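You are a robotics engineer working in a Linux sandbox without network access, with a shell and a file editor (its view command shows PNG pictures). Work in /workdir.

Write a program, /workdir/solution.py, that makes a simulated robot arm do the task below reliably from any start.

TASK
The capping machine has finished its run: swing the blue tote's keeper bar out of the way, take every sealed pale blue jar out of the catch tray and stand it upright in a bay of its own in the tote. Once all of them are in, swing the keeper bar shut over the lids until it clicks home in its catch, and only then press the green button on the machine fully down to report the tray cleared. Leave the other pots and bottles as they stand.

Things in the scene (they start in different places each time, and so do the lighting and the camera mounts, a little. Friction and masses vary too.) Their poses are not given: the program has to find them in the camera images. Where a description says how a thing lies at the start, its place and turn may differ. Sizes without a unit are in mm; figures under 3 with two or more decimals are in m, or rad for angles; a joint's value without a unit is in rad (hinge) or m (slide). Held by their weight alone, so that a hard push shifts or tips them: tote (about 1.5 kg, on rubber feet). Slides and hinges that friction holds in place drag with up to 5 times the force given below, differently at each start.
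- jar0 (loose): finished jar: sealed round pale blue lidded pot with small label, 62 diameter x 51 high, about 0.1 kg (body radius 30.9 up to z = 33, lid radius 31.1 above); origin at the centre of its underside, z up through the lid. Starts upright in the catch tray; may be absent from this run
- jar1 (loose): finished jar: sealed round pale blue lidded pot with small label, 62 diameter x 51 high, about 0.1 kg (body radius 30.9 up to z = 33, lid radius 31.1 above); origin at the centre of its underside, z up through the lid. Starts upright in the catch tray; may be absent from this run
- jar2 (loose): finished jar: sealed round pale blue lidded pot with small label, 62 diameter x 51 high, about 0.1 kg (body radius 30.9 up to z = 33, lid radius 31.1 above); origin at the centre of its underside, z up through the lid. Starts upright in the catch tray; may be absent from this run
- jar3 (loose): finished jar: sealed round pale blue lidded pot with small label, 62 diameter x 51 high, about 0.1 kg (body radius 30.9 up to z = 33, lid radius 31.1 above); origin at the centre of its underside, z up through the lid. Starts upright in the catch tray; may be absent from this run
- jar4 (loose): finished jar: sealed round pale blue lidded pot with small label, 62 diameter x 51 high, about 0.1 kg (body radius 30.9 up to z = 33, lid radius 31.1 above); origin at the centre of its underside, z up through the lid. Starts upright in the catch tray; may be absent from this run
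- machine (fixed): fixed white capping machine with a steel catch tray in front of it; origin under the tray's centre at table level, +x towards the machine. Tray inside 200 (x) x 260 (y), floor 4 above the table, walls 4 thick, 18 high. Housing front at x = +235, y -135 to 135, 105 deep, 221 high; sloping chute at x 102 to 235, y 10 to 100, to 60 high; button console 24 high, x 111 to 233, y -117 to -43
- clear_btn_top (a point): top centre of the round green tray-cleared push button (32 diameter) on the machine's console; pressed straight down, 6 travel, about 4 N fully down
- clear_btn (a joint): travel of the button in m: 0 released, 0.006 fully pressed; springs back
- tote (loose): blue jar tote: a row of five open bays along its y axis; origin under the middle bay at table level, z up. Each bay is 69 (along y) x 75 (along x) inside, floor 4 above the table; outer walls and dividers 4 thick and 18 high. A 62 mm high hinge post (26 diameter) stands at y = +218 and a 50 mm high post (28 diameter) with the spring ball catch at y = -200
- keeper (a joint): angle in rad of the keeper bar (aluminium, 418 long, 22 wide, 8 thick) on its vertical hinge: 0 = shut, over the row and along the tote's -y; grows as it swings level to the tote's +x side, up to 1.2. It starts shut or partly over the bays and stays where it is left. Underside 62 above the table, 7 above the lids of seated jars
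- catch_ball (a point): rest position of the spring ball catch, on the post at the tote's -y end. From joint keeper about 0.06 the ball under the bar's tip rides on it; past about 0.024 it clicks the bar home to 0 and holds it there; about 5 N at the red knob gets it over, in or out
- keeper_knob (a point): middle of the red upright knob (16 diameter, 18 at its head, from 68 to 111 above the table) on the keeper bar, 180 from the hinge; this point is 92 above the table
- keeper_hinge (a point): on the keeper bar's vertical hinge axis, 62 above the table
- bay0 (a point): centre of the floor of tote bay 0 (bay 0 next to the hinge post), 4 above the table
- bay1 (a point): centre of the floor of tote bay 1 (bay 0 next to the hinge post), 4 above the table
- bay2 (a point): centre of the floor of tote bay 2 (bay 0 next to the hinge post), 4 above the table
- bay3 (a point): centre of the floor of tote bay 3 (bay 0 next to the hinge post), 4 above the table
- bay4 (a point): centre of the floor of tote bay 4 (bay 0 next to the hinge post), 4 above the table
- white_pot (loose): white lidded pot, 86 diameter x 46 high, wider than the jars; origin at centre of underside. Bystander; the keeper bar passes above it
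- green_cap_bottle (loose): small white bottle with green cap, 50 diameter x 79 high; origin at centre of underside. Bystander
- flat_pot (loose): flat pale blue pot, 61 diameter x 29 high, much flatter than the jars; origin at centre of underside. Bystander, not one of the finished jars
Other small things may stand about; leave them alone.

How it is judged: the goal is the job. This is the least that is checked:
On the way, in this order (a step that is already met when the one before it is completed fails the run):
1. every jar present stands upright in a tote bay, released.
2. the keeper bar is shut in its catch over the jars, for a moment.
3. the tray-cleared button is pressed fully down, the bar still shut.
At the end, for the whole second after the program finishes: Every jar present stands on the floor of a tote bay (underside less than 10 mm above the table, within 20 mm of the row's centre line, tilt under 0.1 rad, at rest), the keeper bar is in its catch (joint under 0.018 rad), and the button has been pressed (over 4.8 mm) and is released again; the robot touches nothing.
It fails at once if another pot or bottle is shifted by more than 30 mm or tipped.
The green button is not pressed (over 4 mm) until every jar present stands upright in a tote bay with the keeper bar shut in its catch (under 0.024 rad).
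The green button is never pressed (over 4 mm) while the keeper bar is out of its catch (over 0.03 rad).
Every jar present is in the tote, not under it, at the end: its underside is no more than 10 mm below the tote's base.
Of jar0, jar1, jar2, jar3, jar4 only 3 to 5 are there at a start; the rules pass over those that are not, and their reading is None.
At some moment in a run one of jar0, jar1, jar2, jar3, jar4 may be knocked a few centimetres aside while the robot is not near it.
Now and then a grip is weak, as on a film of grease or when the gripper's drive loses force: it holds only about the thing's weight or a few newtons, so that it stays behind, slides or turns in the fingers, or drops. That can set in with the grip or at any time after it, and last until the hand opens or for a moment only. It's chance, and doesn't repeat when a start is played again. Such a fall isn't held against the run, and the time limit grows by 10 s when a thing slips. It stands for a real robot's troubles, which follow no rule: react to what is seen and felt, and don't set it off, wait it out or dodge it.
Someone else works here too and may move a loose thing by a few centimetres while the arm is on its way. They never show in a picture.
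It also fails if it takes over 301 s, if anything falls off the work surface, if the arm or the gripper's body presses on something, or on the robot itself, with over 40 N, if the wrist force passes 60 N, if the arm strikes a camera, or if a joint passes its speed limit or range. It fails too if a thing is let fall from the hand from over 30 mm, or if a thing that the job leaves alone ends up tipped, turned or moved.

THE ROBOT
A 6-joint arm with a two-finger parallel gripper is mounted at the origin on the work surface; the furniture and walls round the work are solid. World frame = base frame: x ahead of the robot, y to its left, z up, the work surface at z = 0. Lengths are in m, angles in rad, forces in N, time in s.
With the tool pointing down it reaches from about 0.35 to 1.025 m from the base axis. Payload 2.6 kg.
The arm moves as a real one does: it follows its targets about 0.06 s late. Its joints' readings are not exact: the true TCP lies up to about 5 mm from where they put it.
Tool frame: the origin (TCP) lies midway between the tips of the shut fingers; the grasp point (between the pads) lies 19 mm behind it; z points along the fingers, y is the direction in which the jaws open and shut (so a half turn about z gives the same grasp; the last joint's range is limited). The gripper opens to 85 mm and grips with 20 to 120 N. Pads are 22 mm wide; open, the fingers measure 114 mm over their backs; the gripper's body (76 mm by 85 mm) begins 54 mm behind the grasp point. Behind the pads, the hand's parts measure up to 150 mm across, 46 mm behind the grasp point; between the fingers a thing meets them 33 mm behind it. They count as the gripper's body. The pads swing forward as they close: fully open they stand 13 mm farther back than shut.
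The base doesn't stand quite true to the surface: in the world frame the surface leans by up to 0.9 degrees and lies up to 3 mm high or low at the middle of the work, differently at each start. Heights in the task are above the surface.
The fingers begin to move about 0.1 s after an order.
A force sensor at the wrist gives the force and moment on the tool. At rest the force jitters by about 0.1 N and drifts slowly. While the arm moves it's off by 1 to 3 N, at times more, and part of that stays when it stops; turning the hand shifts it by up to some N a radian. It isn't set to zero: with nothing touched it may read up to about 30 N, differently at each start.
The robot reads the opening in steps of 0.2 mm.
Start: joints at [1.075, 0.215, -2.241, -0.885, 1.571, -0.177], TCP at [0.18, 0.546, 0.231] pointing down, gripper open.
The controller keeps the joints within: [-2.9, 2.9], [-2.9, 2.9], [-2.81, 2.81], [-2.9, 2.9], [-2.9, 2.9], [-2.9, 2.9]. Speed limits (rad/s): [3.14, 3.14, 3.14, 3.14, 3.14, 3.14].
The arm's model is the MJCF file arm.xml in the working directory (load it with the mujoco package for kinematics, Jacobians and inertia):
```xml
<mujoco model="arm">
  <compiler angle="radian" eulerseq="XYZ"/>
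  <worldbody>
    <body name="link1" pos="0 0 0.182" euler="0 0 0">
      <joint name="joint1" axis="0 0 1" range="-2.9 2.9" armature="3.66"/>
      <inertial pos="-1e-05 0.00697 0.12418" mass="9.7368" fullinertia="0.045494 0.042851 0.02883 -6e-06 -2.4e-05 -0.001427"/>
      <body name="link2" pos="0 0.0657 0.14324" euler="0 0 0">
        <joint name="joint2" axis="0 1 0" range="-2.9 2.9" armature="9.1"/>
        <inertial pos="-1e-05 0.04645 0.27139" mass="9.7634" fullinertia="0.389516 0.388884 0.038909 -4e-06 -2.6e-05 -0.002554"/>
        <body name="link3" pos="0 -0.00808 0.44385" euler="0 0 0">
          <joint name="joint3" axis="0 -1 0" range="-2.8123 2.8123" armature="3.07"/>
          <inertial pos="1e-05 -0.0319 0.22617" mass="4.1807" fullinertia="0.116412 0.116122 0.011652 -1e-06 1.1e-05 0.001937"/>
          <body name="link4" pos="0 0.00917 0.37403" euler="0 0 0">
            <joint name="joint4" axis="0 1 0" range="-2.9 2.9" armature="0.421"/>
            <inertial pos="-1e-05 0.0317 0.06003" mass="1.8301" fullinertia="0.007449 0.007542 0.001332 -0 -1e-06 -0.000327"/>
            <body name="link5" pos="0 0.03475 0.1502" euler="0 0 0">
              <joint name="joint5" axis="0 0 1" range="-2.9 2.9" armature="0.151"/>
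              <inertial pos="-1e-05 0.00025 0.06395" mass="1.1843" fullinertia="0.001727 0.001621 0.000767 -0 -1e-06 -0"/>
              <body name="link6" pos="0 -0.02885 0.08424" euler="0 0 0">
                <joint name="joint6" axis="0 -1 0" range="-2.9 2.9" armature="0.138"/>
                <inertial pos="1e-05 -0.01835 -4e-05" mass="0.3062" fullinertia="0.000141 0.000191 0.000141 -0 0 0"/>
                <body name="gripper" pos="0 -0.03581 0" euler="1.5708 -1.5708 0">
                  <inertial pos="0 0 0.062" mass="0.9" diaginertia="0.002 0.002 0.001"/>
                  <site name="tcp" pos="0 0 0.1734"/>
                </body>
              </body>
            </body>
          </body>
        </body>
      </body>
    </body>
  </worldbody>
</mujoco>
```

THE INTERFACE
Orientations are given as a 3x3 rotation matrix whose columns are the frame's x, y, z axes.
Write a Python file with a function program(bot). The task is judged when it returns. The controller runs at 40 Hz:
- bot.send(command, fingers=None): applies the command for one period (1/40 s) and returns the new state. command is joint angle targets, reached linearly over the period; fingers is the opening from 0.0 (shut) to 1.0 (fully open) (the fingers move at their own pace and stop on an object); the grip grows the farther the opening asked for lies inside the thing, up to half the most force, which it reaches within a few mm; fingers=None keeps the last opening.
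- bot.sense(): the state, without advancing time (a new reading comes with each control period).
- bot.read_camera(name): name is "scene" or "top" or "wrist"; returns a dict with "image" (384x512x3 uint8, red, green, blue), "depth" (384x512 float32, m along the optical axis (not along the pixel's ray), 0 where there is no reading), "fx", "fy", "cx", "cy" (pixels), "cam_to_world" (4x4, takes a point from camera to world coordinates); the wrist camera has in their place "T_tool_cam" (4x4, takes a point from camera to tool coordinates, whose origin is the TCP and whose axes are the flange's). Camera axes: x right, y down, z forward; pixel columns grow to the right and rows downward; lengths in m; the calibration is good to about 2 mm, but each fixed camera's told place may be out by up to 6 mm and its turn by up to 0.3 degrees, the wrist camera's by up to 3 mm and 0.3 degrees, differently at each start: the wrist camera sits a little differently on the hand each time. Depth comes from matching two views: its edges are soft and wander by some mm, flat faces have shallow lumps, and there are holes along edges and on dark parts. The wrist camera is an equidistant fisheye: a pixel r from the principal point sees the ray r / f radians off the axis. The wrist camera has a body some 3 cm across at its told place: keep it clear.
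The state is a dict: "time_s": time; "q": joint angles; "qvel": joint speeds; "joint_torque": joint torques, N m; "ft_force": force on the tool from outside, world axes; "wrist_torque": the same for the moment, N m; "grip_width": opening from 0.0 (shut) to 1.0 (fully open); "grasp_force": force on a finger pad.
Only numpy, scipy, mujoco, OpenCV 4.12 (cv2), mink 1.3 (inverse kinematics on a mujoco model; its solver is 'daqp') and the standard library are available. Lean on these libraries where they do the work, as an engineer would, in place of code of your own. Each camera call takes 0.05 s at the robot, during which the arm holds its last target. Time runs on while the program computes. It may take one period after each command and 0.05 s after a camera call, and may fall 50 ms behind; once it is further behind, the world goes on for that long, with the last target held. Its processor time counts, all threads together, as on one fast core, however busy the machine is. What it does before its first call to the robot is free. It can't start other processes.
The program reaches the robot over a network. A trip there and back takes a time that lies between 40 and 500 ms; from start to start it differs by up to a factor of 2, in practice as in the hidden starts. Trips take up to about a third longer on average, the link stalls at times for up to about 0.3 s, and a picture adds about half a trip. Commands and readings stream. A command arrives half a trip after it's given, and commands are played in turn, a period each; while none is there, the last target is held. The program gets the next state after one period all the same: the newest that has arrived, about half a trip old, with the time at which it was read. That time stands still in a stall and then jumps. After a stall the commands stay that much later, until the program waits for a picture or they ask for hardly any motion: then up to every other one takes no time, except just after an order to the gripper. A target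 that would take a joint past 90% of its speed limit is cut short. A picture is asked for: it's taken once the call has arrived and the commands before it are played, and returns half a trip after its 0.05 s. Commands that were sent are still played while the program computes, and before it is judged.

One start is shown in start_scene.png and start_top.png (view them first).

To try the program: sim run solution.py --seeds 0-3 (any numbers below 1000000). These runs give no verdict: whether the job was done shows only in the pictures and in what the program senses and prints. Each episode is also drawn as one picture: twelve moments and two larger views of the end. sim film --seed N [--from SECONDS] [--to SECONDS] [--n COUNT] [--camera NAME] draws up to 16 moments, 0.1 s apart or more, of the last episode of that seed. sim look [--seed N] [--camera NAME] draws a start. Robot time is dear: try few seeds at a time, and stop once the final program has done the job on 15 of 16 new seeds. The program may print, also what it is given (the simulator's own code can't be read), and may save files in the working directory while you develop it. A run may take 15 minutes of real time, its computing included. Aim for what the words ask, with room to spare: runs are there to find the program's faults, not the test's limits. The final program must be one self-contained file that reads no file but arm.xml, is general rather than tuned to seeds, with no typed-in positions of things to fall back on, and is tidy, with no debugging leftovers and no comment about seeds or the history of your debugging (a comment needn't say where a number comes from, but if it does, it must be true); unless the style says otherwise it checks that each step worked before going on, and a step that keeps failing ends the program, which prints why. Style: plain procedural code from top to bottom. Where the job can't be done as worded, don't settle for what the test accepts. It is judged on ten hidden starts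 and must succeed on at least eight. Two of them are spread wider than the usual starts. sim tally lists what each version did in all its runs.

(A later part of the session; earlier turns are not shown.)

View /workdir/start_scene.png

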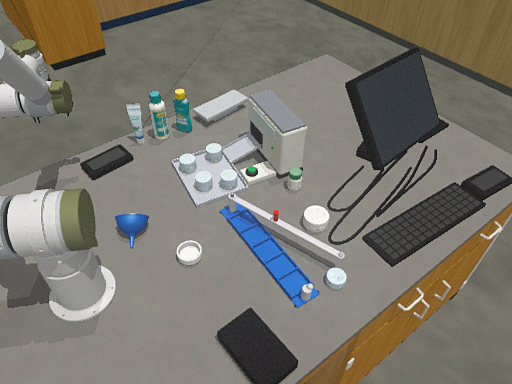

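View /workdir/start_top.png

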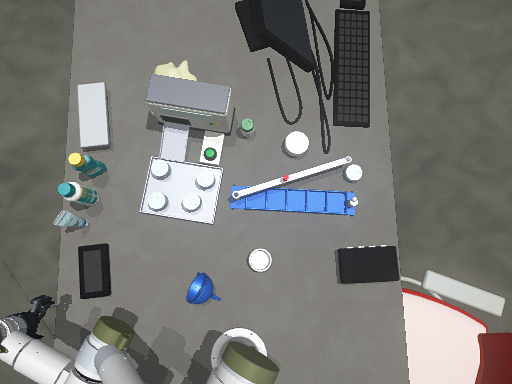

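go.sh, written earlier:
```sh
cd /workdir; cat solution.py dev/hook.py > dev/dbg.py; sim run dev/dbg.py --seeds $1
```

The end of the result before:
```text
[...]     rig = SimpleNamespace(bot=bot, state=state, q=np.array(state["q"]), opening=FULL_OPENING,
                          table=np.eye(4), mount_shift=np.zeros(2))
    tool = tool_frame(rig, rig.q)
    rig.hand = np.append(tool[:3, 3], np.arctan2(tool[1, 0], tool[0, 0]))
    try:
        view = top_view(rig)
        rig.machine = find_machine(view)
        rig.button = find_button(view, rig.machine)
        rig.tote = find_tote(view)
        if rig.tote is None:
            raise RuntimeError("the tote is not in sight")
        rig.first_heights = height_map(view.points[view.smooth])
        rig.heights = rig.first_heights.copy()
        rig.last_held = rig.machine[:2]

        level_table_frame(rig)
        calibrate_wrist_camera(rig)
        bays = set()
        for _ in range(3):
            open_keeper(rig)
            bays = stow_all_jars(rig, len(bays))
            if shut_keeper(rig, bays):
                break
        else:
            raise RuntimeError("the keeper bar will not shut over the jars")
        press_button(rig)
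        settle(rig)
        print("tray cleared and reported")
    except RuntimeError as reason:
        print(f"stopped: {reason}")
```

```bash
cd /workdir; PYTHONPATH=dev python - <<'E' && python -c "import solution" && sim run solution.py --seeds 100-107
from ed import edit
edit(("    own = (reach < 0.1) & (view.height > tool[2, 3] - 0.005)\n",
"    rise = view.height - tool[2, 3]\n    own = ((reach < 0.1) & (rise > -0.005)) | ((reach < 0.045) & (rise > -0.03))\n"),
("enter all but the hand itself in the height map","enter all but the hand and its load in the height map"),
("as (x, y, height of the underside).","as (x, y, underside), and its length."),
("WRIST_TURN_RATE = 1.1\n","WRIST_TURN_RATE = 1.1                   # rad/s, averaged over a move\n"),
("UPRIGHT_REACH = 0.408\n","UPRIGHT_REACH = 0.408                   # nearer to the base than this, the hand leans\n"))
E
```

```text
seed 100: ran (158.1 s, 4.78 s of it while the program computed)
  peaks (forces smoothed over 0.04 s; joint_speed as a share of its limit): {'wrist_N': 32.45, 'joint_speed': 0.69}; upsets: ['jar4 knocked at 7.9 s']
  printed:
    keeper open at 0.84 rad
    25 s: 0 of 4 jars in the tote
    48 s: 1 of 4 jars in the tote
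    72 s: 2 of 4 jars in the tote
    97 s: 3 of 4 jars in the tote
    123 s: 4 of 4 jars in the tote
    keeper shut at 0.002 rad
    button pressed to its stop, 5.6 mm down
    tray cleared and reported
seed 101: ran (150.58 s, 5.22 s of it while the program computed)
  peaks (forces smoothed over 0.04 s; joint_speed as a share of its limit): {'wrist_N': 30.2, 'joint_speed': 0.67}; upsets: ['jar0 knocked at 33.2 s']
  printed:
    keeper open at 0.85 rad
    25 s: 0 of 4 jars in the tote
    47 s: 1 of 4 jars in the tote
    69 s: 2 of 4 jars in the tote
    93 s: 3 of 4 jars in the tote
    117 s: 4 of 4 jars in the tote
    keeper shut at 0.005 rad
    button pressed to its stop, 7.0 mm down
    tray cleared and reported
seed 102: stopped at 106.03 s: the force at the wrist passed 60 N (106.03 s, 4.76 s of it while the program computed)
  peaks (forces smoothed over 0.04 s; joint_speed as a share of its limit): {'wrist_N': 62.43, 'joint_speed': 0.68}; upsets: ['tote was moved 26 mm at 3.7 s', 'jar2 knocked at 10.5 s']
  printed:
    keeper open at 0.85 rad
    26 s: 0 of 5 jars in the tote
    47 s: 1 of 5 jars in the tote
    the jar met something on its way into bay 1
    the jar met something on its way into bay 1
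    the jar cannot go in as it is held: setting it aside
    96 s: 0 of 5 jars in the tote
    the jar met something on its way into bay 0
seed 103: ran (158.95 s, 5.11 s of it while the program computed)
  peaks (forces smoothed over 0.04 s; joint_speed as a share of its limit): {'wrist_N': 32.67, 'joint_speed': 0.67}; upsets: ['tote was moved 18 mm at 3.9 s', 'jar2 knocked at 22.6 s']
  printed:
    keeper open at 0.84 rad
    26 s: 0 of 4 jars in the tote
    48 s: 1 of 4 jars in the tote
    70 s: 2 of 4 jars in the tote
    94 s: 3 of 4 jars in the tote
    the jar has shifted in the fingers: putting it back
    108 s: 3 of 4 jars in the tote
    132 s: 4 of 4 jars in the tote
    keeper shut at -0.001 rad
    stopped: the button could not be pressed
seed 104: ran (164.16 s, 5.22 s of it while the program computed)
  peaks (forces smoothed over 0.04 s; joint_speed as a share of its limit): {'wrist_N': 32.95, 'joint_speed': 0.67}; upsets: ['jar0 knocked at 43.1 s']
  printed:
    keeper open at 0.85 rad
    25 s: 0 of 5 jars in the tote
    47 s: 1 of 5 jars in the tote
    68 s: 2 of 5 jars in the tote
    90 s: 3 of 5 jars in the tote
    115 s: 4 of 5 jars in the tote
    139 s: 5 of 5 jars in the tote
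    keeper shut at 0.001 rad
    stopped: the button could not be pressed
seed 105: ran (150.63 s, 4.67 s of it while the program computed)
  peaks (forces smoothed over 0.04 s; joint_speed as a share of its limit): {'wrist_N': 33.66, 'joint_speed': 0.67}; upsets: ['tote was moved 29 mm at 3.8 s', 'jar2 knocked at 33.5 s']
  printed:
    keeper open at 0.85 rad
    26 s: 0 of 4 jars in the tote
    47 s: 1 of 4 jars in the tote
    69 s: 2 of 4 jars in the tote
    91 s: 3 of 4 jars in the tote
    116 s: 4 of 4 jars in the tote
    keeper shut at 0.003 rad
    button pressed to its stop, 7.0 mm down
    tray cleared and reported
seed 106: ran (35.49 s, 0.92 s of it while the program computed)
  peaks (forces smoothed over 0.04 s; joint_speed as a share of its limit): {'wrist_N': 7.43, 'joint_speed': 0.67}
  printed:
    stopped: the keeper bar will not open
seed 107: ran (179.89 s, 5.4 s of it while the program computed)
  peaks (forces smoothed over 0.04 s; joint_speed as a share of its limit): {'wrist_N': 33.88, 'joint_speed': 0.67}; upsets: ['jar1 knocked at 56.7 s']
  printed:
    keeper open at 0.85 rad
    24 s: 0 of 5 jars in the tote
    47 s: 1 of 5 jars in the tote
    71 s: 2 of 5 jars in the tote
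    95 s: 3 of 5 jars in the tote
    119 s: 4 of 5 jars in the tote
    145 s: 5 of 5 jars in the tote
    keeper shut at -0.002 rad
    button pressed to its stop, 7.0 mm down
    tray cleared and reported
seed 100 drawn, picture: /workdir/pics/film_40_100.png
seed 101 drawn, picture: /workdir/pics/film_40_101.png
seed 102 drawn, picture: /workdir/pics/film_40_102.png
seed 103 drawn, picture: /workdir/pics/film_40_103.png
seed 104 drawn, picture: /workdir/pics/film_40_104.png
seed 105 drawn, picture: /workdir/pics/film_40_105.png
seed 106 drawn, picture: /workdir/pics/film_40_106.png
seed 107 drawn, picture: /workdir/pics/film_40_107.png
8 run
```

```bash
cd /workdir; rm dev/r_*; sh dev/go.sh 102,104,106
```

View /workdir/pics/film_40_102.png

```text
seed 102: stopped at 102.67 s: the force at the wrist passed 60 N (102.67 s, 4.83 s of it while the program computed)
  peaks (forces smoothed over 0.04 s; joint_speed as a share of its limit): {'wrist_N': 63.71, 'joint_speed': 0.67}; upsets: ['tote was moved 26 mm at 3.6 s', 'jar2 knocked at 10.5 s']
  printed:
    keeper open at 0.85 rad
    26 s: 0 of 5 jars in the tote
    45 s: 1 of 5 jars in the tote
    the jar met something on its way into bay 1
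    the jar met something on its way into bay 1
    the jar cannot go in as it is held: setting it aside
    92 s: 0 of 5 jars in the tote
    the jar met something on its way into bay 0
    log 372205
seed 104: ran (178.17 s, 7.08 s of it while the program computed)
  peaks (forces smoothed over 0.04 s; joint_speed as a share of its limit): {'wrist_N': 34.45, 'joint_speed': 0.67}; upsets: ['jar0 knocked at 33.2 s']
  printed:
    keeper open at 0.85 rad
    25 s: 0 of 5 jars in the tote
    the jar has slipped out of the hand
    37 s: 0 of 5 jars in the tote
    59 s: 1 of 5 jars in the tote
    80 s: 2 of 5 jars in the tote
    102 s: 3 of 5 jars in the tote
    127 s: 4 of 5 jars in the tote
    151 s: 5 of 5 jars in the tote
    keeper shut at 0.002 rad
    stopped: the button could not be pressed
    log 351578
seed 106: ran (35.89 s, 1.26 s of it while the program computed)
  peaks (forces smoothed over 0.04 s; joint_speed as a share of its limit): {'wrist_N': 7.43, 'joint_speed': 0.67}
  printed:
    stopped: the keeper bar will not open
    log 320319
seed 102 drawn, picture: /workdir/pics/film_43_102.png
seed 104 drawn, picture: /workdir/pics/film_43_104.png
seed 106 drawn, picture: /workdir/pics/film_43_106.png
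3 run
```

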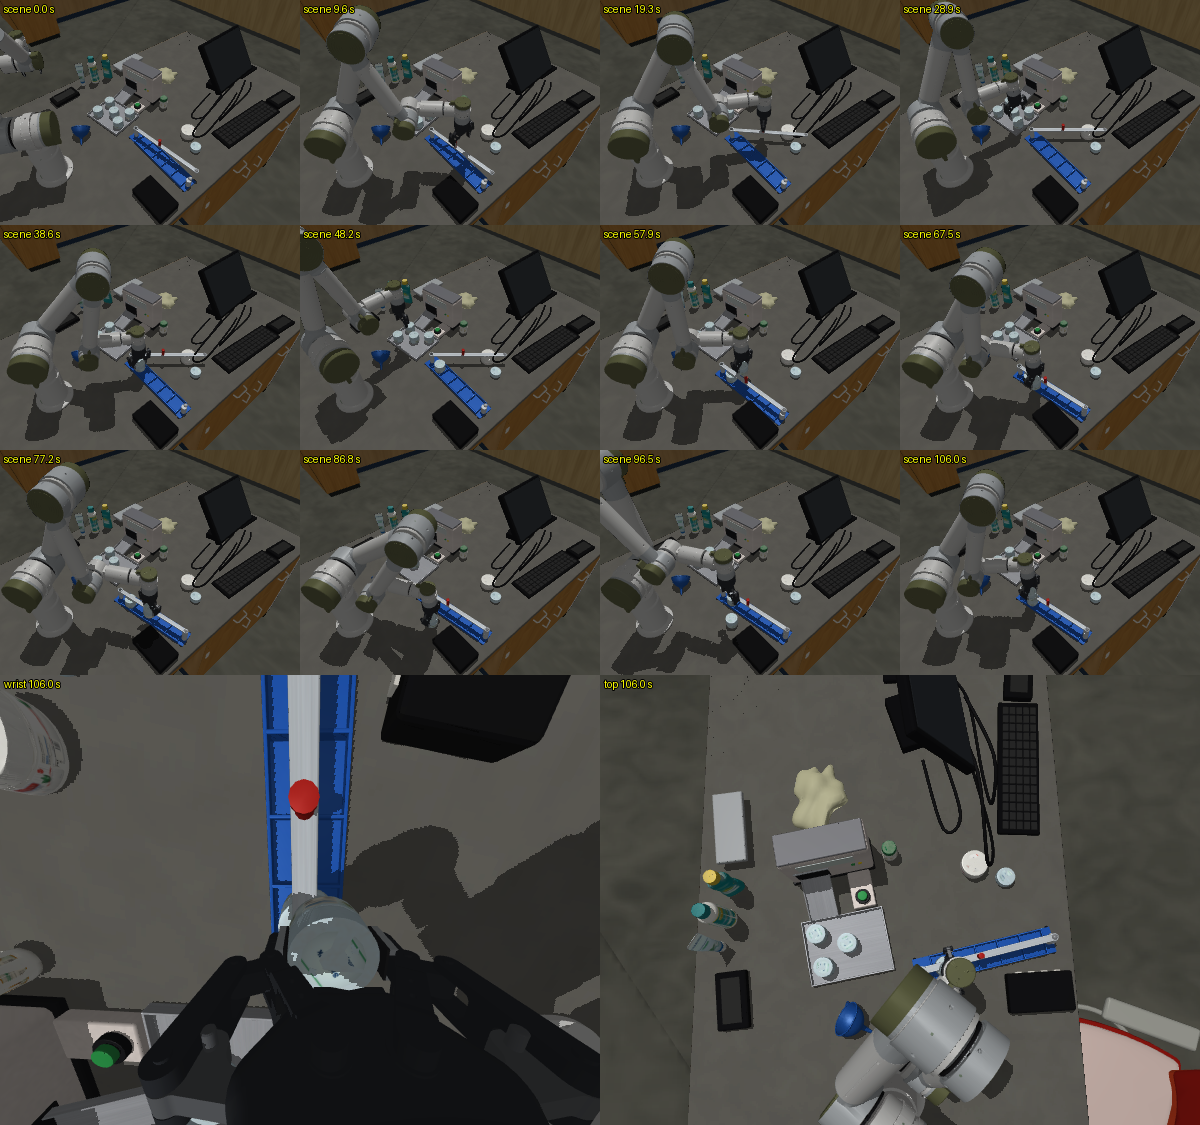

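```bash
cd /workdir; awk '$1>10&&$1<62' dev/r_372205.txt | grep -v -e plan_grip -e bay_of; echo; tail -8 dev/r_351578.txt; echo; cat dev/r_320319.txt; python dev/show.py 351578 176 >/dev/null; cp dev/m.png dev/a.png;  python dev/show.py 320319 15 >/dev/null; cp dev/m.png dev/b.png; python dev/show.py 372205 42.5 35 >/dev/null; python -c "
import cv2,numpy as np
a,b,m=[cv2.imread('dev/%s.png'%k) for k in 'abm'];cv2.imwrite('dev/m.png',np.vstack([np.hstack([a[:,:896],b[:,:896]]),m]))"
```

View /workdir/dev/m.png

```text
11.6 fit_walls [ 0.4539 -0.306   0.015 ] 0.89 n=3464
12.8 fit_walls [ 0.4535 -0.306   0.0134] 0.88 n=3174
12.8 calibrate_wrist_camera [-0.001  -0.0015] [ 0.005   0.0069  1.     -0.0039]
13.3 fit_walls [ 0.4525 -0.3048  0.013 ] 0.89 n=3226
13.3 keeper_angle 0.1344
13.3 keeper_angle    hand [ 0.4535 -0.306   0.22    0.0134] F [ 8.6914 -6.2109 -1.1799]
13.3 free_swing 0.8700
22.6 fit_walls [ 0.4521 -0.3048  0.0116] 0.97 n=3983
22.6 keeper_angle 0.8454
22.6 keeper_angle    hand [ 0.4525 -0.3048  0.22    0.013 ] F [ 8.9504 -6.2186 -1.5051]
22.6 free_swing 0.8700
23.1 fit_walls [ 0.4524 -0.3049  0.0118] 0.98 n=3912
30.8 pick True
31.7 jar_in_hand ahead=-0.0026 tilt=0.0069 depth=0.0181 secure=1.0
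31.7 plan_carry [0.4416 0.0419] [ 0.3756 -0.1598] len 0.22 rmin 0.396 h [33 39 46 54 61 63 64 64 64 63 63 62]
34.6 jar_in_hand ahead=-0.0026 tilt=0.0059 depth=0.018 secure=1.0
34.6 fit_walls [ 0.4531 -0.3031  0.0145] 0.99 n=5233
38.6 feel_down False hand [ 0.4517 -0.1596  0.03   -1.2972] above lowest -0.0010 F [0.1972 0.137  0.3494]
39.3 feel_down True hand [ 0.4517 -0.1596  0.025  -1.2972] above lowest 0.0070 F [-0.4065  0.2145  2.5786]
42.8 fit_walls [ 0.4523 -0.3051  0.0123] 0.96 n=3817
51.8 pick True
52.5 jar_in_hand ahead=-0.003 tilt=0.0098 depth=0.0182 secure=1.0
52.5 plan_carry [0.544  0.0685] [ 0.3764 -0.233 ] len 0.39 rmin 0.443 h [29 29 29 30 37 53 66 67 67 67 67 67]
56.0 follow BLOCKED [ 0.4183 -0.2219  0.0854 -1.5111]
56.5 jar_in_hand ahead=-0.0031 tilt=0.0092 depth=0.0181 secure=1.0
56.5 fit_walls [ 0.3921 -0.3217  0.2427] 0.92 n=2549
59.2 fit_walls [ 0.3911 -0.3239  0.2354] 0.90 n=2173
60.7 fit_walls [ 0.3904 -0.3244  0.2366] 0.87 n=3016
61.1 jar_in_hand ahead=-0.0031 tilt=0.0061 depth=0.018 secure=1.0
61.1 plan_carry [ 0.3911 -0.3239] [ 0.3004 -0.271 ] len 0.14 rmin 0.405 h [96 96 96 96 96 94 89 84 79 74 69 65]

169.5 keeper_angle    hand [ 0.4647 -0.1987  0.0847 -1.6287] F [ 9.5799 -9.5841 25.3654]
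172.9 fit_walls [ 0.4714 -0.2375 -0.0144] 0.91 n=2303
172.9 keeper_angle 0.0020
172.9 keeper_angle    hand [ 0.4718 -0.2377  0.22   -0.0149] F [ 1.2852 -6.761   6.6216]
172.9 lids_in_place [739, 922, 944, 862, 694]
175.9 find_button None
176.3 find_button None
176.7 find_button None

0.0 find_button None
0.0 find_button [0.6968 0.1404 0.0407]
0.0 find_button [0.6968 0.1404 0.0407]
6.7 fit_walls [ 0.4764 -0.2096 -0.0515] 0.93 n=3872
10.0 fit_walls [ 0.4735 -0.2107 -0.0529] 0.95 n=3610
12.4 fit_walls [ 0.4748 -0.2119 -0.0461] 0.88 n=3004
12.4 calibrate_wrist_camera [-0.0006 -0.0014] [ 0.0114  0.009   0.9999 -0.0024]
13.1 fit_walls [ 0.4742 -0.2104 -0.0468] 0.89 n=2973
13.1 keeper_angle 0.1401
13.1 keeper_angle    hand [ 0.4748 -0.2119  0.22   -0.0461] F [ 2.6451 -2.6362  1.2693]
13.1 free_swing 0.8700
17.6 fit_walls [ 0.4743 -0.2105 -0.048 ] 0.89 n=3000
17.6 keeper_angle 0.1420
17.6 keeper_angle    hand [ 0.4742 -0.2104  0.22   -0.0468] F [ 2.4742 -2.8791  1.1744]
17.6 free_swing 0.8700
22.3 fit_walls [ 0.4744 -0.2105 -0.0461] 0.89 n=3050
22.3 keeper_angle 0.1410
22.3 keeper_angle    hand [ 0.4743 -0.2105  0.22   -0.048 ] F [ 2.3841 -2.9965  1.2268]
22.3 free_swing 0.8700
26.9 fit_walls [ 0.4744 -0.2105 -0.0475] 0.89 n=3048
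26.9 keeper_angle 0.1415
26.9 keeper_angle    hand [ 0.4744 -0.2105  0.22   -0.0461] F [ 2.2605 -2.994   1.1491]
26.9 free_swing 0.8700
31.8 fit_walls [ 0.4745 -0.2103 -0.0465] 0.89 n=2995
31.8 keeper_angle 0.1402
31.8 keeper_angle    hand [ 0.4744 -0.2105  0.22   -0.0475] F [ 2.4433 -2.6764  1.2655]
31.8 free_swing 0.8700
```

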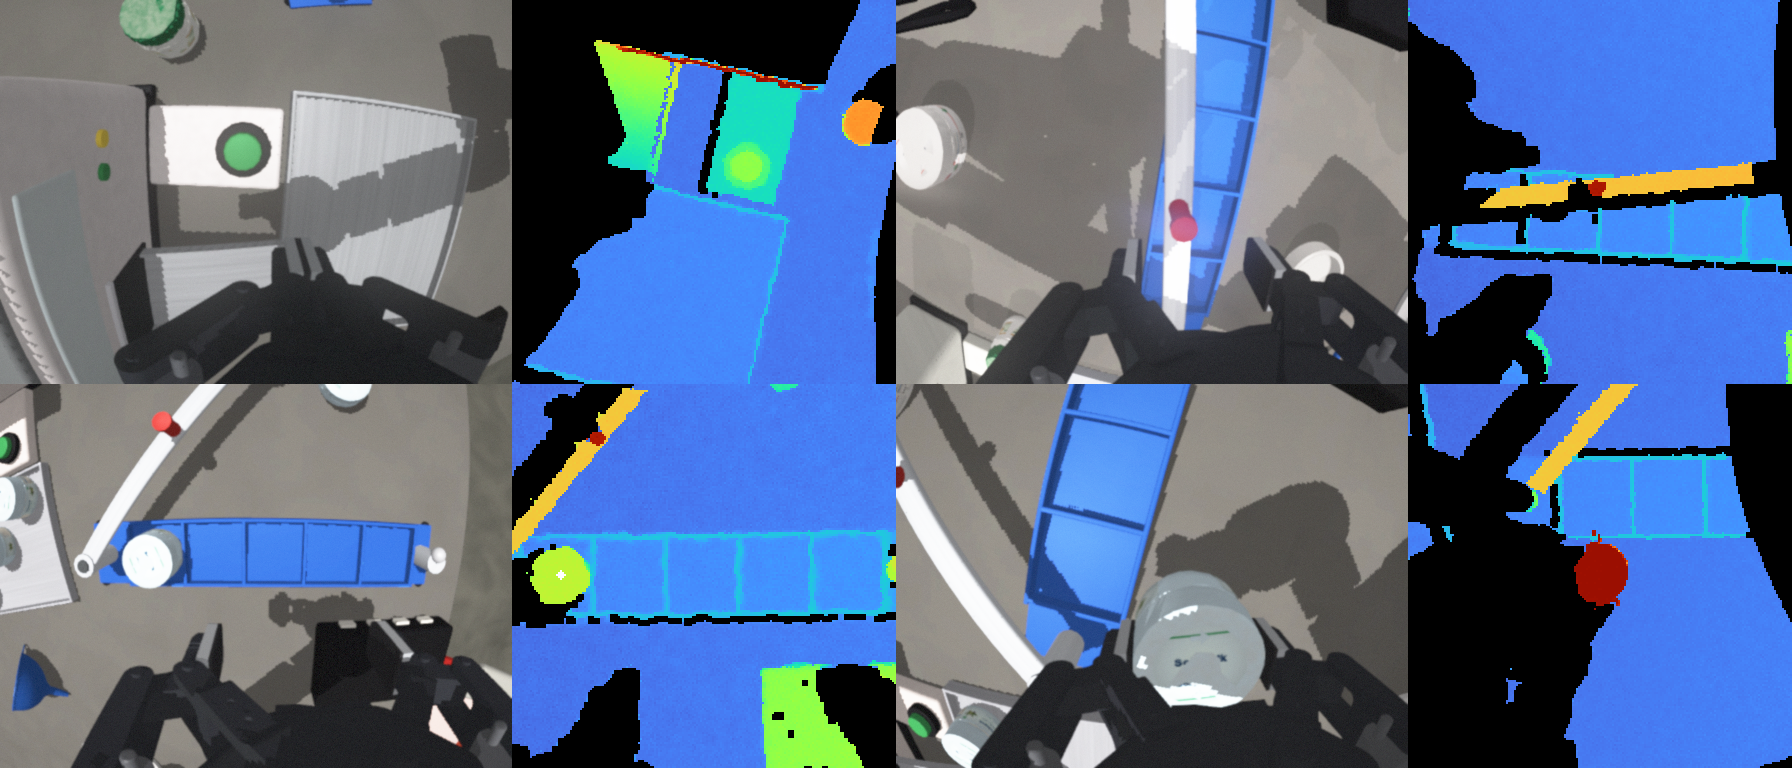

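```bash
cd /workdir; cat > dev/col.py <<'E'
import sys,pickle,glob;sys.path.insert(0,'.')
from solution import *
for f in glob.glob('dev/r_??????.pkl'):
  D=pickle.load(open(f,'rb'));V=sum([pickle.load(open(g,'rb')) for g in sorted(glob.glob(f[:-4]+'_v*'))],[]);print(f)
  for name,VV,fish in(('top',V[1:2],False),('wrist',[v for v in V[2:] if v[0]<50 or '3515' in f],True)):
    A={}
    for t,p,T,h in VV:
      v=make_view(p,T,fish);hsv=cv2.cvtColor(p['image'],cv2.COLOR_RGB2HSV)[p['depth']>0].astype(int);hsv=np.c_[hsv,hsv[:,1]*hsv[:,2]//255];H=hsv[:,0];n=(distance(v.xy,[.55,0])<.45)&v.smooth
      for k,m in dict(knob=(abs(v.height-.105)<.012)&(v.xy[:,1]<-.05)&(abs(H-90)>60)&(hsv[:,3]>25),btn=(abs(v.height-.045)<.008)&within(D['machine'],v.xy,.02,[.152,-.08])&(abs(H-66)<20)&(hsv[:,3]>15),
         tote=(abs(v.height-.01)<.012)&(abs(H-110)<14)&(hsv[:,3]>25)&(v.xy[:,1]<0),lid=(abs(v.height-.057)<.005)&within(D['machine'],v.xy,[.1,.13]),table=(abs(v.height)<.004)&(v.xy[:,0]>.6)).items(): A.setdefault(k,[]).append(hsv[m&n])
    for k,a in A.items():
      a=np.vstack(a)
      if len(a): print('  ',name,k,len(a),*['%s %s'%(c,np.percentile(a[:,i],[2,15,50,85,98]).astype(int)) for i,c in enumerate('HSVC')])
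E
python dev/col.py
```

```text
dev/r_372205.pkl
   top knob 3 H [  7  53 179 179 179] S [180 180 183 189 191] V [236 236 239 243 245] C [168 170 176 176 176]
   top btn 37 H [69 69 70 70 70] S [100 140 144 149 160] V [136 224 229 235 239] C [ 58 125 129 134 146]
   top tote 1708 H [104 108 109 111 112] S [ 80 163 178 190 195] V [105 140 241 249 255] C [ 35  90 171 181 187]
   top lid 497 H [ 88  90  94  98 100] S [ 1  3  5  9 28] V [250 254 254 255 255] C [ 1  3  4  8 27]
   top table 7272 H [12 23 30 45 90] S [ 3  6  9 11 15] V [ 80 134 137 140 143] C [1 3 4 5 8]
   wrist knob 2729 H [0 1 1 1 2] S [146 161 187 194 199] V [104 220 228 250 254] C [ 79 147 166 170 172]
   wrist btn 1077 H [66 67 67 67 68] S [137 143 147 149 151] V [171 175 185 196 214] C [ 96 100 106 111 123]
   wrist tote 178420 H [107 108 110 110 111] S [150 174 184 191 197] V [108 124 224 247 251] C [ 76  88 161 171 176]
   wrist lid 68484 H [ 80  90  96  99 101] S [ 3  7 11 15 44] V [135 229 239 248 254] C [ 2  6 10 12 36]
   wrist table 320786 H [ 9 15 18 22 27] S [14 17 21 24 27] V [ 63 109 126 134 154] C [ 4  7 10 12 13]
dev/r_351578.pkl
   top knob 5 H [0 0 1 1 1] S [186 187 190 200 201] V [249 249 251 255 255] C [181 183 190 197 201]
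   top btn 50 H [69 69 69 70 71] S [136 165 172 180 189] V [ 59 157 200 212 219] C [ 29 114 135 140 144]
   top tote 2179 H [102 107 107 109 111] S [ 90 184 188 205 219] V [ 93 147 250 254 255] C [ 32 119 183 188 195]
   top lid 539 H [87 90 94 96 98] S [ 4  6  9 17 34] V [244 251 253 254 255] C [ 3  6  8 16 31]
   top table 7847 H [20 30 35 42 50] S [ 6  9 12 15 18] V [ 74 131 133 136 138] C [3 4 6 7 9]
   wrist knob 13241 H [  0   0   1 179 179] S [140 158 171 181 189] V [103 112 121 224 241] C [ 60  69  82 151 169]
   wrist btn 17766 H [65 66 67 68 68] S [ 86 111 131 151 157] V [ 66 129 159 177 201] C [26 68 81 85 99]
   wrist tote 442583 H [108 109 110 111 112] S [128 160 175 182 187] V [115 142 226 240 250] C [ 62  91 152 167 172]
   wrist lid 136136 H [ 82  90  96  99 102] S [ 8 11 14 23 47] V [126 143 235 245 249] C [ 7  9 12 16 35]
   wrist table 1396455 H [11 16 20 25 30] S [11 15 18 21 24] V [ 70 113 119 128 137] C [ 4  6  8  9 11]
dev/r_320319.pkl
   top knob 3 H [0 0 1 1 1] S [122 147 213 217 219] V [247 247 248 248 248] C [118 142 207 211 212]
   top btn 43 H [68 69 69 69 70] S [184 187 189 194 196] V [147 200 207 210 223] C [109 148 153 157 165]
   top tote 2123 H [104 107 108 109 109] S [119 200 204 210 218] V [124 169 238 247 255] C [ 54 135 191 198 205]
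   top lid 233 H [  0  90  90  96 100] S [ 0  3  5 31 41] V [208 225 254 255 255] C [ 0  3  4 27 34]
   top table 7671 H [ 10  20  30  42 108] S [ 5  8 12 16 21] V [ 86  98 142 147 241] C [ 1  3  6  9 13]
   wrist knob 4391 H [165 168 177 178 179] S [112 120 154 162 168] V [154 188 205 244 246] C [ 70  96 118 149 152]
   wrist btn 1336 H [66 67 67 68 69] S [108 148 151 154 158] V [ 64 100 189 196 199] C [ 26  59 112 115 118]
   wrist tote 215524 H [107 108 109 111 113] S [110 153 168 176 182] V [141 178 240 249 253] C [ 72 111 152 166 171]
   wrist lid 2455 H [ 84  95  99 102 104] S [ 9 12 13 16 43] V [184 232 238 240 243] C [ 8 11 12 14 35]
   wrist table 489802 H [ 5 10 15 19 26] S [10 15 18 21 24] V [ 98 103 120 160 174] C [ 4  6  9 12 14]
```

```bash
cd /workdir; PYTHONPATH=dev python - <<'E' &&
from ed import edit
s=open('solution.py').read()
def part(a,b): i=s.index(a);return s[i:s.index(b,i)]
edit(
("    hue, saturation, value = hsv[valid].astype(int).T\n","    hue, saturation, value = hsv[valid].astype(int).T\n    chroma = saturation * value / 255       # unlike saturation, this holds up under glare\n"),
(part("        blue=(abs","\n\n\ndef height_map"),'''        blue=(abs(hue - 110) < 14) & (chroma > 42),
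        red=((hue < 12) | (hue > 150)) & (chroma > 35),
        green=(abs(hue - 66) < 16) & (chroma > 35),
        pale=(chroma < 55) & (value > 55))'''),
(part("def obstacle_map","def hand_clearance"),'''def obstacle_map(rig):
    """The height map without specks, and with the tote's posts, bar and knob drawn in.

    Thin things look too thin to the camera, and a view of the table under the bar wipes it out.
    """
    heights = cv2.medianBlur(rig.heights, 3)
    bar = np.append(to_table(rig.tote, HINGE), rig.tote[2] - np.pi / 2 + rig.keeper)
    for under, height in ((within(rig.tote, MAP_XY, 0.014, centre=CATCH_POST), 0.058),
                          (within(bar, MAP_XY, [0.223, 0.013], centre=[0.209, 0]), 0.074),
                          (within(bar, MAP_XY, 0.011, centre=[KNOB_ARM, 0]), 0.113)):
        heights[under] = np.maximum(heights[under], height)
    return heights


'''),
("find its pose afresh, as it may have been moved.","find its pose and the keeper's angle afresh."),
('''< 0.015:
                return view''','''< 0.015:
                rig.keeper = keeper_angle(view, tote)
                return view'''),
(part("def open_keeper","        if angle is not None and angle < CLEAR"),'''def open_keeper(rig):
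    """See to it that the bar is out of the way; gives the view of the tote that shows it."""
    for _ in range(5):
        view = survey_tote(rig)
        goal = free_swing(view, rig.tote, rig.keeper)
        if rig.keeper > goal - 0.07:
            return view
        print(f"opening the keeper from {rig.keeper:.2f} to {goal:.2f} rad")
        angle = reach_for_knob(rig)
'''),
('''        angle = keeper_angle(view, rig.tote)
        if not lids''','''        if not lids'''),
('''        if angle < KEEPER_HOME:
            print(f"keeper shut at {angle:.3f} rad")
            return True
        angle = reach_for_knob(rig, angle)''','''        if rig.keeper < KEEPER_HOME:
            print(f"keeper shut at {rig.keeper:.3f} rad")
            return True
        angle = reach_for_knob(rig)'''),
("def reach_for_knob(rig, angle):","def reach_for_knob(rig):"),
('''    hand = hand_at_knob(rig.tote, angle)
    rig.opening = KNOB''','''    hand = hand_at_knob(rig.tote, rig.keeper)
    rig.opening = KNOB'''),
("def take_stock(rig, expected):","def take_stock(rig, tote_view, expected):"),
("find_jars(survey_tote(rig), rig.machine)","find_jars(tote_view, rig.machine)"),
("        filled, loose, tray_bare = take_stock(rig, total)","        tote_view = open_keeper(rig)\n        filled, loose, tray_bare = take_stock(rig, tote_view, total)"),
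("            open_keeper(rig)\n            bays =","            bays ="),
("    if not move(rig, height=grip.height, speed=0.04, force_limit=7):","    if not move(rig, height=grip.height, speed=0.04 if grip.room > 0.005 else 0.01, force_limit=7):"),
(part("def carry(","def lower_into_bay"),'''def carry(rig, goal, yaw, held):
    """Take the jar to the goal; False if it meets something."""
    route, length = plan_carry(rig, goal)
    poses = np.column_stack([route + [0, 0, held.depth], np.linspace(rig.hand[3], yaw, len(route))])
    path = make_interp_spline(np.linspace(0, 1, len(poses)), poses, k=1)
    seconds = max(0.6 + length / 0.15, abs(yaw - rig.hand[3]) / WRIST_TURN_RATE)
    return move(rig, height=poses[0, 2], force_limit=12) and follow(rig, path, seconds, 12)


def put_aside(rig, held):
    """Stand the jar on the nearest bare spot, to be gripped afresh."""
    if not carry(rig, nearest_bare_spot(rig), rig.hand[3], held):
        move(rig, height=rig.hand[2] + 0.03)
        if not move(rig, nearest_bare_spot(rig), speed=0.07, force_limit=12):
            raise RuntimeError("there is no free way to set the jar down")
    set_down(rig, check_hand(rig)[0])


'''),
('''    move(rig, height=rim + 0.004)
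    settle''','''    if not move(rig, height=rim + 0.004, speed=0.04, force_limit=8):
        return False
    settle'''),
(part("    for _ in range(4):\n        if held is None or","    if held is None:\n        print(\"the jar has slipped"),'''    target = to_table(rig.tote, BAYS[bay])
    beside = to_table(rig.tote, BAYS[bay] - [0.075, 0])
    for _ in range(2):
        if held is None or not held.secure:
            break
        yaw, _ = choose_yaw(rig, target, FLOOR + held.depth, JAR_OPENING)
        arrived = carry(rig, beside, yaw, held)
        held, view = check_hand(rig)
        tote = fit_tote(view, rig.tote)
        if (not arrived or held is None or not held.secure or tote is None
                or distance(to_table(tote, BAYS[bay]), target) > 0.012):
            break
        xy = to_table(tote, BAYS[bay]) - held.ahead * heading(yaw)
        if move(rig, xy, speed=0.07, force_limit=8) and lower_into_bay(rig, held):
            let_go(rig)
            return
        print(f"the jar met something on its way into bay {bay}")
        move(rig, height=max(rig.hand[2], WALL_TOP + 0.012 + held.depth))
        held, _ = check_hand(rig)
'''),
('''def choose_yaw(rig, xy, height, opening, preferred):
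    """The yaw nearest the preferred one that leaves room round a jar at xy, and that room."""
''','''def choose_yaw(rig, xy, height, opening):
    """A yaw that leaves room round a jar at xy, jaws across the tote if possible, and that room."""
    preferred = wrap(rig.tote[2] - np.pi / 2)
'''),
("height, opening, wrap(rig.tote[2] - np.pi / 2))","height, opening)"),
(part("def top_view","def survey_tray"),'''def find_layout(rig):
    """Rough places of the machine, button and tote, and a first height map, from the top camera."""
    for _ in range(5):
        picture = rig.bot.read_camera("top")
        view = make_view(picture, picture["cam_to_world"], fisheye=False)
        plane, _ = fit_plane(view.points[abs(view.height) < 0.04][::10], (0.02, 0.01, 0.006))
        levelled = np.linalg.inv(plane_frame(plane)) @ picture["cam_to_world"]
        view = make_view(picture, levelled, fisheye=False)
        rig.machine, rig.tote = find_machine(view), find_tote(view)
        if rig.machine is not None and rig.tote is not None:
            rig.button = find_button(view, rig.machine)
            rig.first_heights = height_map(view.points[view.smooth])
            rig.heights = rig.first_heights.copy()
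            rig.last_held = rig.machine[:2]
            return
    raise RuntimeError(f"the {'machine' if rig.machine is None else 'tote'} is not in sight")


'''),
('    raise RuntimeError("the capping machine is not in sight")','    return None'),
("with the button in front of it.","with the button in front of it; or None."),
("from its hinge to the knob.","from its hinge to the knob; or None."),
(part("        view = top_view(rig)","        level_table_frame(rig)"),"        find_layout(rig)\n"),
)
E
cat >> dev/hook.py <<'E'
_w('choose_yaw',lambda r,rig,xy,*a:'%s %.2f room %.4f'%(xy,*r) if xy[1]<0 else None)
E
cat > dev/t3.py <<'E'
import sys,pickle,glob;sys.path.insert(0,'.')
from solution import *
np.set_printoptions(precision=4,suppress=True,linewidth=200)
def alt(p,g,h): return dict(p,image=np.clip(p['image']*g+h,0,255).astype('u1'))
for f in glob.glob('dev/r_??????.pkl'):
  D=pickle.load(open(f,'rb'));V=sum([pickle.load(open(g,'rb')) for g in sorted(glob.glob(f[:-4]+'_v*'))],[]);print(f)
  for g,hz in((1.,0),(.55,0),(.75,70)):
    v=make_view(alt(V[1][1],g,hz),V[1][2],False);print(' top',find_machine(v),find_tote(v))
    t,p,T,h=min(V[2:],key=lambda v:abs(v[0]-13));v=make_view(alt(p,g,hz),T,True);tote=fit_tote(v,find_tote(v));print('   ',tote,keeper_angle(v,tote),end=' ')
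    t,p,T,h=[v for v in V[2:] if v[0]>13 and abs(v[3][2]-.14)<1e-3][0];print(find_knob(make_view(alt(p,g,hz),T,True),tote),end=' ')
    t,p,T,h=V[-1];print(find_button(make_view(alt(p,g,hz),T,True),D['machine']))
  if '3722' in f:
    H=height_map((v:=make_view(V[1][1],V[1][2],False)).points[v.smooth])
    for t,p,T,h in V[2:]:
      if 40<t<47: v=make_view(p,T,True);s=height_map(v.points[v.smooth&(v.height<.15)]);H=np.where(s>-1,s,H)
    H[distance(MAP_XY,[.544,.0685])<.04]=0;rig=SimpleNamespace(heights=H,tote=tote,keeper=.845,hand=np.array([.544,.0685,.05,0]))
    for b in range(5):
      r,l=plan_carry(rig,to_table(tote,BAYS[b]-[.075,0]));print(b,l,(r[::10,2]*1e3).astype(int),choose_yaw(rig,to_table(tote,BAYS[b]),.022,.077))
E
python dev/t3.py; awk 'length>100' solution.py
```

```text
dev/r_372205.pkl
 top [0.4632 0.1502 0.155 ] [ 0.4824 -0.3028  0.0136]
    [ 0.4534 -0.3061  0.0135] 0.1318484048349493 [ 0.4771 -0.2639] [0.6097 0.0865 0.0396]
 top [0.4632 0.1502 0.155 ] [ 0.4826 -0.3036  0.0107]
    [ 0.4534 -0.306   0.0135] 0.1318071578621063 [ 0.477  -0.2639] [0.6112 0.0874 0.0423]
 top [0.4632 0.1502 0.155 ] [ 0.4824 -0.3028  0.0135]
    [ 0.4534 -0.3061  0.0135] 0.13184912955473763 [ 0.477  -0.2639] [0.6116 0.0862 0.0417]
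0 0.313417398365885 [42 42 42 42 46 53 60 62 62 62 62 61] (np.float64(-2.255431052152713), np.float64(0.01915380696734448))
1 0.37987200385545494 [41 41 41 49 58 63 63 63 63 60 52 45] (np.float64(-1.5572993513549809), np.float64(0.029924130666150756))
2 0.45539940492212083 [42 42 43 53 63 63 64 66 66 63 50 34] (np.float64(-1.5572993513549809), np.float64(0.06388159508597609))
3 0.5266698550888228 [41 41 51 62 63 63 62 53 43 43 53 58] (np.float64(-1.5572993513549809), np.float64(0.039737558016043624))
4 0.550729274916124 [30 33 64 85 85 85 85 77 47 31 48 59] (np.float64(-1.5572993513549809), np.float64(0.026913761005772873))
dev/r_351578.pkl
 top [ 0.4434  0.2276 -0.1853] [ 0.464  -0.23   -0.0117]
    [ 0.4715 -0.2366 -0.0086] 0.12755031894339489 [ 0.4974 -0.1963] [0.587  0.13   0.0457]
 top [ 0.4434  0.2276 -0.1853] [ 0.4644 -0.23   -0.0129]
    [ 0.4714 -0.237  -0.009 ] 0.12798328792119218 [ 0.4974 -0.1963] [0.587  0.13   0.0458]
 top [ 0.4434  0.2276 -0.1853] [ 0.464  -0.23   -0.0129]
    [ 0.4715 -0.2366 -0.0086] 0.1275724907409269 [ 0.4974 -0.1963] [0.587  0.131  0.0457]
dev/r_320319.pkl
 top [ 0.569   0.237  -0.2111] [ 0.4708 -0.209  -0.051 ]
    [ 0.4743 -0.2106 -0.0489] 0.14219494010388925 [ 0.5033 -0.1706] None
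 top [ 0.569   0.237  -0.2111] [ 0.4709 -0.2087 -0.0509]
    [ 0.4741 -0.2104 -0.0476] 0.14089807505722754 [ 0.5031 -0.1705] None
 top [ 0.569   0.237  -0.2111] [ 0.4712 -0.2078 -0.0507]
    [ 0.4742 -0.2105 -0.0487] 0.1419915773422571 [ 0.5033 -0.1707] None
    """Rough tote pose: a long blue patch, with the bar running from its hinge to the knob; or None."""
```

```bash
cd /workdir; sed -i 's/a long blue patch, with the bar running from its hinge to the knob; or None/a long blue patch with a bar from its hinge to the knob; or None/' solution.py; python -c "import solution" && rm dev/r_* && sh dev/go.sh 102,103,104,106; grep -e BLOCK -e hookerr -e secure=0 -e choose_yaw -e plan_carry dev/r_*.txt; for f in dev/r_*.txt; do grep 'bay_of [0-4]' $f | tail -5; tail -2 $f; done
```

```text
seed 102: ran (193.91 s, 7.96 s of it while the program computed)
  peaks (forces smoothed over 0.04 s; joint_speed as a share of its limit): {'wrist_N': 29.73, 'joint_speed': 0.67}; upsets: ['tote was moved 26 mm at 3.7 s', 'jar2 knocked at 10.5 s']
  printed:
    opening the keeper from 0.13 to 0.87 rad
    26 s: 0 of 5 jars in the tote
    48 s: 1 of 5 jars in the tote
    72 s: 2 of 5 jars in the tote
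    the jar has shifted in the fingers: putting it back
    88 s: 2 of 5 jars in the tote
    111 s: 3 of 5 jars in the tote
    136 s: 4 of 5 jars in the tote
    162 s: 5 of 5 jars in the tote
    keeper shut at -0.001 rad
    button pressed to its stop, 7.0 mm down
    tray cleared and reported
    log 372205
seed 103: ran (156.29 s, 5.7 s of it while the program computed)
  peaks (forces smoothed over 0.04 s; joint_speed as a share of its limit): {'wrist_N': 33.33, 'joint_speed': 0.67}; upsets: ['tote was moved 18 mm at 3.8 s', 'jar2 knocked at 22.6 s']
  printed:
    opening the keeper from 0.10 to 0.87 rad
    26 s: 0 of 4 jars in the tote
    48 s: 1 of 4 jars in the tote
    72 s: 2 of 4 jars in the tote
    96 s: 3 of 4 jars in the tote
    121 s: 4 of 4 jars in the tote
    keeper shut at 0.000 rad
    button pressed to its stop, 6.3 mm down
    tray cleared and reported
    log 343216
seed 104: ran (176.19 s, 7.05 s of it while the program computed)
  peaks (forces smoothed over 0.04 s; joint_speed as a share of its limit): {'wrist_N': 34.01, 'joint_speed': 0.68}; upsets: ['jar0 knocked at 42.1 s']
  printed:
    opening the keeper from 0.13 to 0.87 rad
    24 s: 0 of 5 jars in the tote
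    46 s: 1 of 5 jars in the tote
    68 s: 2 of 5 jars in the tote
    91 s: 3 of 5 jars in the tote
    117 s: 4 of 5 jars in the tote
    142 s: 5 of 5 jars in the tote
    keeper shut at -0.000 rad
    button pressed to its stop, 7.0 mm down
    tray cleared and reported
    log 351578
seed 106: ran (130.05 s, 4.94 s of it while the program computed)
  peaks (forces smoothed over 0.04 s; joint_speed as a share of its limit): {'wrist_N': 30.23, 'joint_speed': 0.68}; upsets: ['jar1 knocked at 43.6 s']
  printed:
    opening the keeper from 0.14 to 0.87 rad
    25 s: 0 of 3 jars in the tote
    48 s: 1 of 3 jars in the tote
    72 s: 2 of 3 jars in the tote
    96 s: 3 of 3 jars in the tote
    keeper shut at -0.003 rad
    button pressed to its stop, 5.6 mm down
    tray cleared and reported
    log 320319
seed 102 drawn, picture: /workdir/pics/film_47_102.png
seed 103 drawn, picture: /workdir/pics/film_47_103.png
seed 104 drawn, picture: /workdir/pics/film_47_104.png
seed 106 drawn, picture: /workdir/pics/film_47_106.png
4 run
dev/r_320319.txt:31.8 choose_yaw [ 0.4779 -0.1377] -1.62 room 0.0323
dev/r_320319.txt:31.8 plan_carry [0.5286 0.2233] [ 0.403  -0.1339] len 0.43 rmin 0.405 h [28 28 28 29 29 29 29 29 29 29 29 28]
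dev/r_320319.txt:54.8 choose_yaw [ 0.4743 -0.2107] -1.62 room 0.0316
dev/r_320319.txt:54.8 plan_carry [0.5484 0.3317] [ 0.3994 -0.2071] len 0.58 rmin 0.406 h [28 28 28 28 28 28 29 32 39 41 42 42]
dev/r_320319.txt:78.0 choose_yaw [ 0.4707 -0.2838] -1.62 room 0.0303
dev/r_320319.txt:78.0 plan_carry [0.6656 0.3313] [ 0.3958 -0.2801] len 0.72 rmin 0.400 h [28 28 28 28 28 28 29 34 41 41 41 41]
dev/r_343216.txt:32.2 choose_yaw [ 0.4809 -0.2401] -1.54 room 0.0317
dev/r_343216.txt:32.2 plan_carry [0.4468 0.0436] [ 0.4059 -0.2421] len 0.30 rmin 0.409 h [29 31 36 40 44 44 44 44 44 42 37 32]
dev/r_343216.txt:54.4 choose_yaw [ 0.4829 -0.313 ] -1.54 room 0.0317
dev/r_343216.txt:54.4 plan_carry [0.5483 0.0481] [ 0.408  -0.3149] len 0.44 rmin 0.410 h [28 28 28 28 35 42 42 42 42 41 41 41]
dev/r_343216.txt:77.9 choose_yaw [ 0.4846 -0.3858] -1.54 room 0.0327
dev/r_343216.txt:77.9 plan_carry [0.4752 0.134 ] [ 0.4097 -0.3878] len 0.54 rmin 0.409 h [40 40 36 29 36 43 44 42 39 40 41 41]
dev/r_343216.txt:102.4 choose_yaw [ 0.4865 -0.4592] -1.54 room 0.0277
dev/r_343216.txt:102.4 plan_carry [0.4363 0.1824] [ 0.4116 -0.4612] len 0.65 rmin 0.402 h [29 29 29 36 44 44 43 40 40 43 47 47]
dev/r_351578.txt:30.5 choose_yaw [ 0.4736 -0.091 ] -2.28 room 0.0200
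dev/r_351578.txt:30.5 plan_carry [0.4985 0.1414] [ 0.3986 -0.09  ] len 0.27 rmin 0.398 h [28 28 28 29 29 29 34 39 43 45 45 45]
dev/r_351578.txt:51.9 choose_yaw [ 0.4727 -0.164 ] -1.58 room 0.0270
dev/r_351578.txt:51.9 plan_carry [0.3952 0.1764] [ 0.3977 -0.163 ] len 0.34 rmin 0.397 h [32 32 32 32 33 37 42 45 45 44 44 43]
dev/r_351578.txt:74.6 choose_yaw [ 0.4718 -0.2368] -1.58 room 0.0298
dev/r_351578.txt:74.6 plan_carry [0.4619 0.2377] [ 0.3968 -0.2359] len 0.48 rmin 0.399 h [29 29 29 29 30 34 41 44 44 44 42 41]
dev/r_351578.txt:99.5 choose_yaw [ 0.471  -0.3097] -1.58 room 0.0326
dev/r_351578.txt:99.5 plan_carry [0.5354 0.2925] [ 0.396  -0.3087] len 0.63 rmin 0.404 h [28 28 28 28 29 50 58 58 49 42 41 41]
dev/r_351578.txt:123.2 choose_yaw [ 0.4699 -0.3828] -1.58 room 0.0281
dev/r_351578.txt:123.2 plan_carry [0.4363 0.3408] [ 0.3949 -0.3819] len 0.73 rmin 0.408 h [28 28 29 29 34 59 60 54 42 40 39 56]
dev/r_372205.txt:32.1 choose_yaw [ 0.4504 -0.1589] -2.26 room 0.0190
dev/r_372205.txt:32.1 plan_carry [0.4419 0.0419] [ 0.3754 -0.1597] len 0.22 rmin 0.394 h [36 40 48 55 62 63 63 63 63 63 62 61]
dev/r_372205.txt:55.5 choose_yaw [ 0.4511 -0.2316] -1.56 room 0.0286
dev/r_372205.txt:55.5 plan_carry [0.544  0.0685] [ 0.3761 -0.2326] len 0.39 rmin 0.393 h [40 40 40 43 52 61 62 62 62 60 52 45]
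dev/r_372205.txt:78.4 jar_in_hand ahead=-0.0032 tilt=0.0033 depth=0.0445 secure=0.0
dev/r_372205.txt:94.7 choose_yaw [ 0.4522 -0.3047] -1.56 room 0.0316
dev/r_372205.txt:94.7 plan_carry [0.4731 0.1316] [ 0.3772 -0.3056] len 0.46 rmin 0.394 h [28 29 30 36 53 63 63 62 56 48 42 40]
dev/r_372205.txt:118.2 choose_yaw [ 0.4531 -0.3778] -1.56 room 0.0328
dev/r_372205.txt:118.2 plan_carry [0.3988 0.2058] [ 0.3781 -0.3788] len 0.60 rmin 0.403 h [28 28 29 33 62 85 85 81 62 44 52 58]
dev/r_372205.txt:143.2 choose_yaw [ 0.4539 -0.4508] -1.56 room 0.0281
dev/r_372205.txt:143.2 plan_carry [0.5025 0.2284] [ 0.3789 -0.4519] len 0.70 rmin 0.396 h [28 28 29 29 46 64 63 55 42 49 58 58]
71.7 bay_of 2 [ 0.0006 -0.0025] top 0.0577 tilt 0.004 flat True
71.7 bay_of 1 [ 0.0002 -0.0019] top 0.0572 tilt 0.004 flat True
96.3 bay_of 2 [ 0.0008 -0.002 ] top 0.0576 tilt 0.004 flat True
96.3 bay_of 1 [ 0.0002 -0.0019] top 0.0570 tilt 0.009 flat True
96.3 bay_of 3 [-0.     -0.0001] top 0.0580 tilt 0.007 flat True
124.1 feel_down True hand [ 0.7025  0.1425  0.0431 -1.7819] above lowest 0.0060 F [ 0.2398 -0.2854  1.8872]
126.8 feel_down True hand [ 0.7025  0.1425  0.0375 -1.7819] above lowest 0.0084 F [-4.2003 -0.0029  9.3225]
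95.7 bay_of 1 [ 0.0006 -0.0026] top 0.0566 tilt 0.023 flat True
121.0 bay_of 3 [-0.0001 -0.0004] top 0.0578 tilt 0.018 flat True
121.0 bay_of 4 [0.0016 0.0007] top 0.0582 tilt 0.012 flat True
121.0 bay_of 2 [ 0.0006 -0.0001] top 0.0572 tilt 0.008 flat True
121.0 bay_of 1 [ 0.0002 -0.0027] top 0.0566 tilt 0.013 flat True
150.2 feel_down True hand [ 0.641   0.073   0.0441 -1.4481] above lowest 0.0070 F [-0.0466 -0.2372  1.4732]
153.3 feel_down True hand [ 0.641   0.073   0.0378 -1.4481] above lowest 0.0087 F [-3.231   1.1571 10.2083]
141.6 bay_of 3 [0.     0.0001] top 0.0577 tilt 0.008 flat True
141.6 bay_of 2 [ 0.0013 -0.0012] top 0.0570 tilt 0.001 flat True
141.6 bay_of 0 [ 0.0075 -0.0038] top 0.0556 tilt 0.021 flat True
141.6 bay_of 4 [ 0.0006 -0.0001] top 0.0584 tilt 0.010 flat True
141.6 bay_of 1 [-0.0005 -0.0018] top 0.0563 tilt 0.017 flat True
169.8 feel_down True hand [ 0.587   0.13    0.0436 -1.7561] above lowest 0.0070 F [-0.6933 -0.0553  1.1584]
173.1 feel_down True hand [ 0.587   0.13    0.0366 -1.7561] above lowest 0.0080 F [-8.6823 -0.091  15.9506]
161.7 bay_of 3 [ 0.0015 -0.0001] top 0.0578 tilt 0.001 flat True
161.7 bay_of 4 [ 0.002  -0.0001] top 0.0584 tilt 0.015 flat True
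161.7 bay_of 0 [ 0.0001 -0.0018] top 0.0558 tilt 0.011 flat True
161.7 bay_of 2 [ 0.0008 -0.0005] top 0.0571 tilt 0.011 flat True
161.7 bay_of 1 [ 0.0001 -0.0024] top 0.0566 tilt 0.016 flat True
187.7 feel_down True hand [ 0.62    0.083   0.0479 -1.4158] above lowest 0.0110 F [-0.6632 -0.4202  1.2077]
191.0 feel_down True hand [ 0.62    0.083   0.0409 -1.4158] above lowest 0.0120 F [-7.2633  0.0729 15.1356]
```

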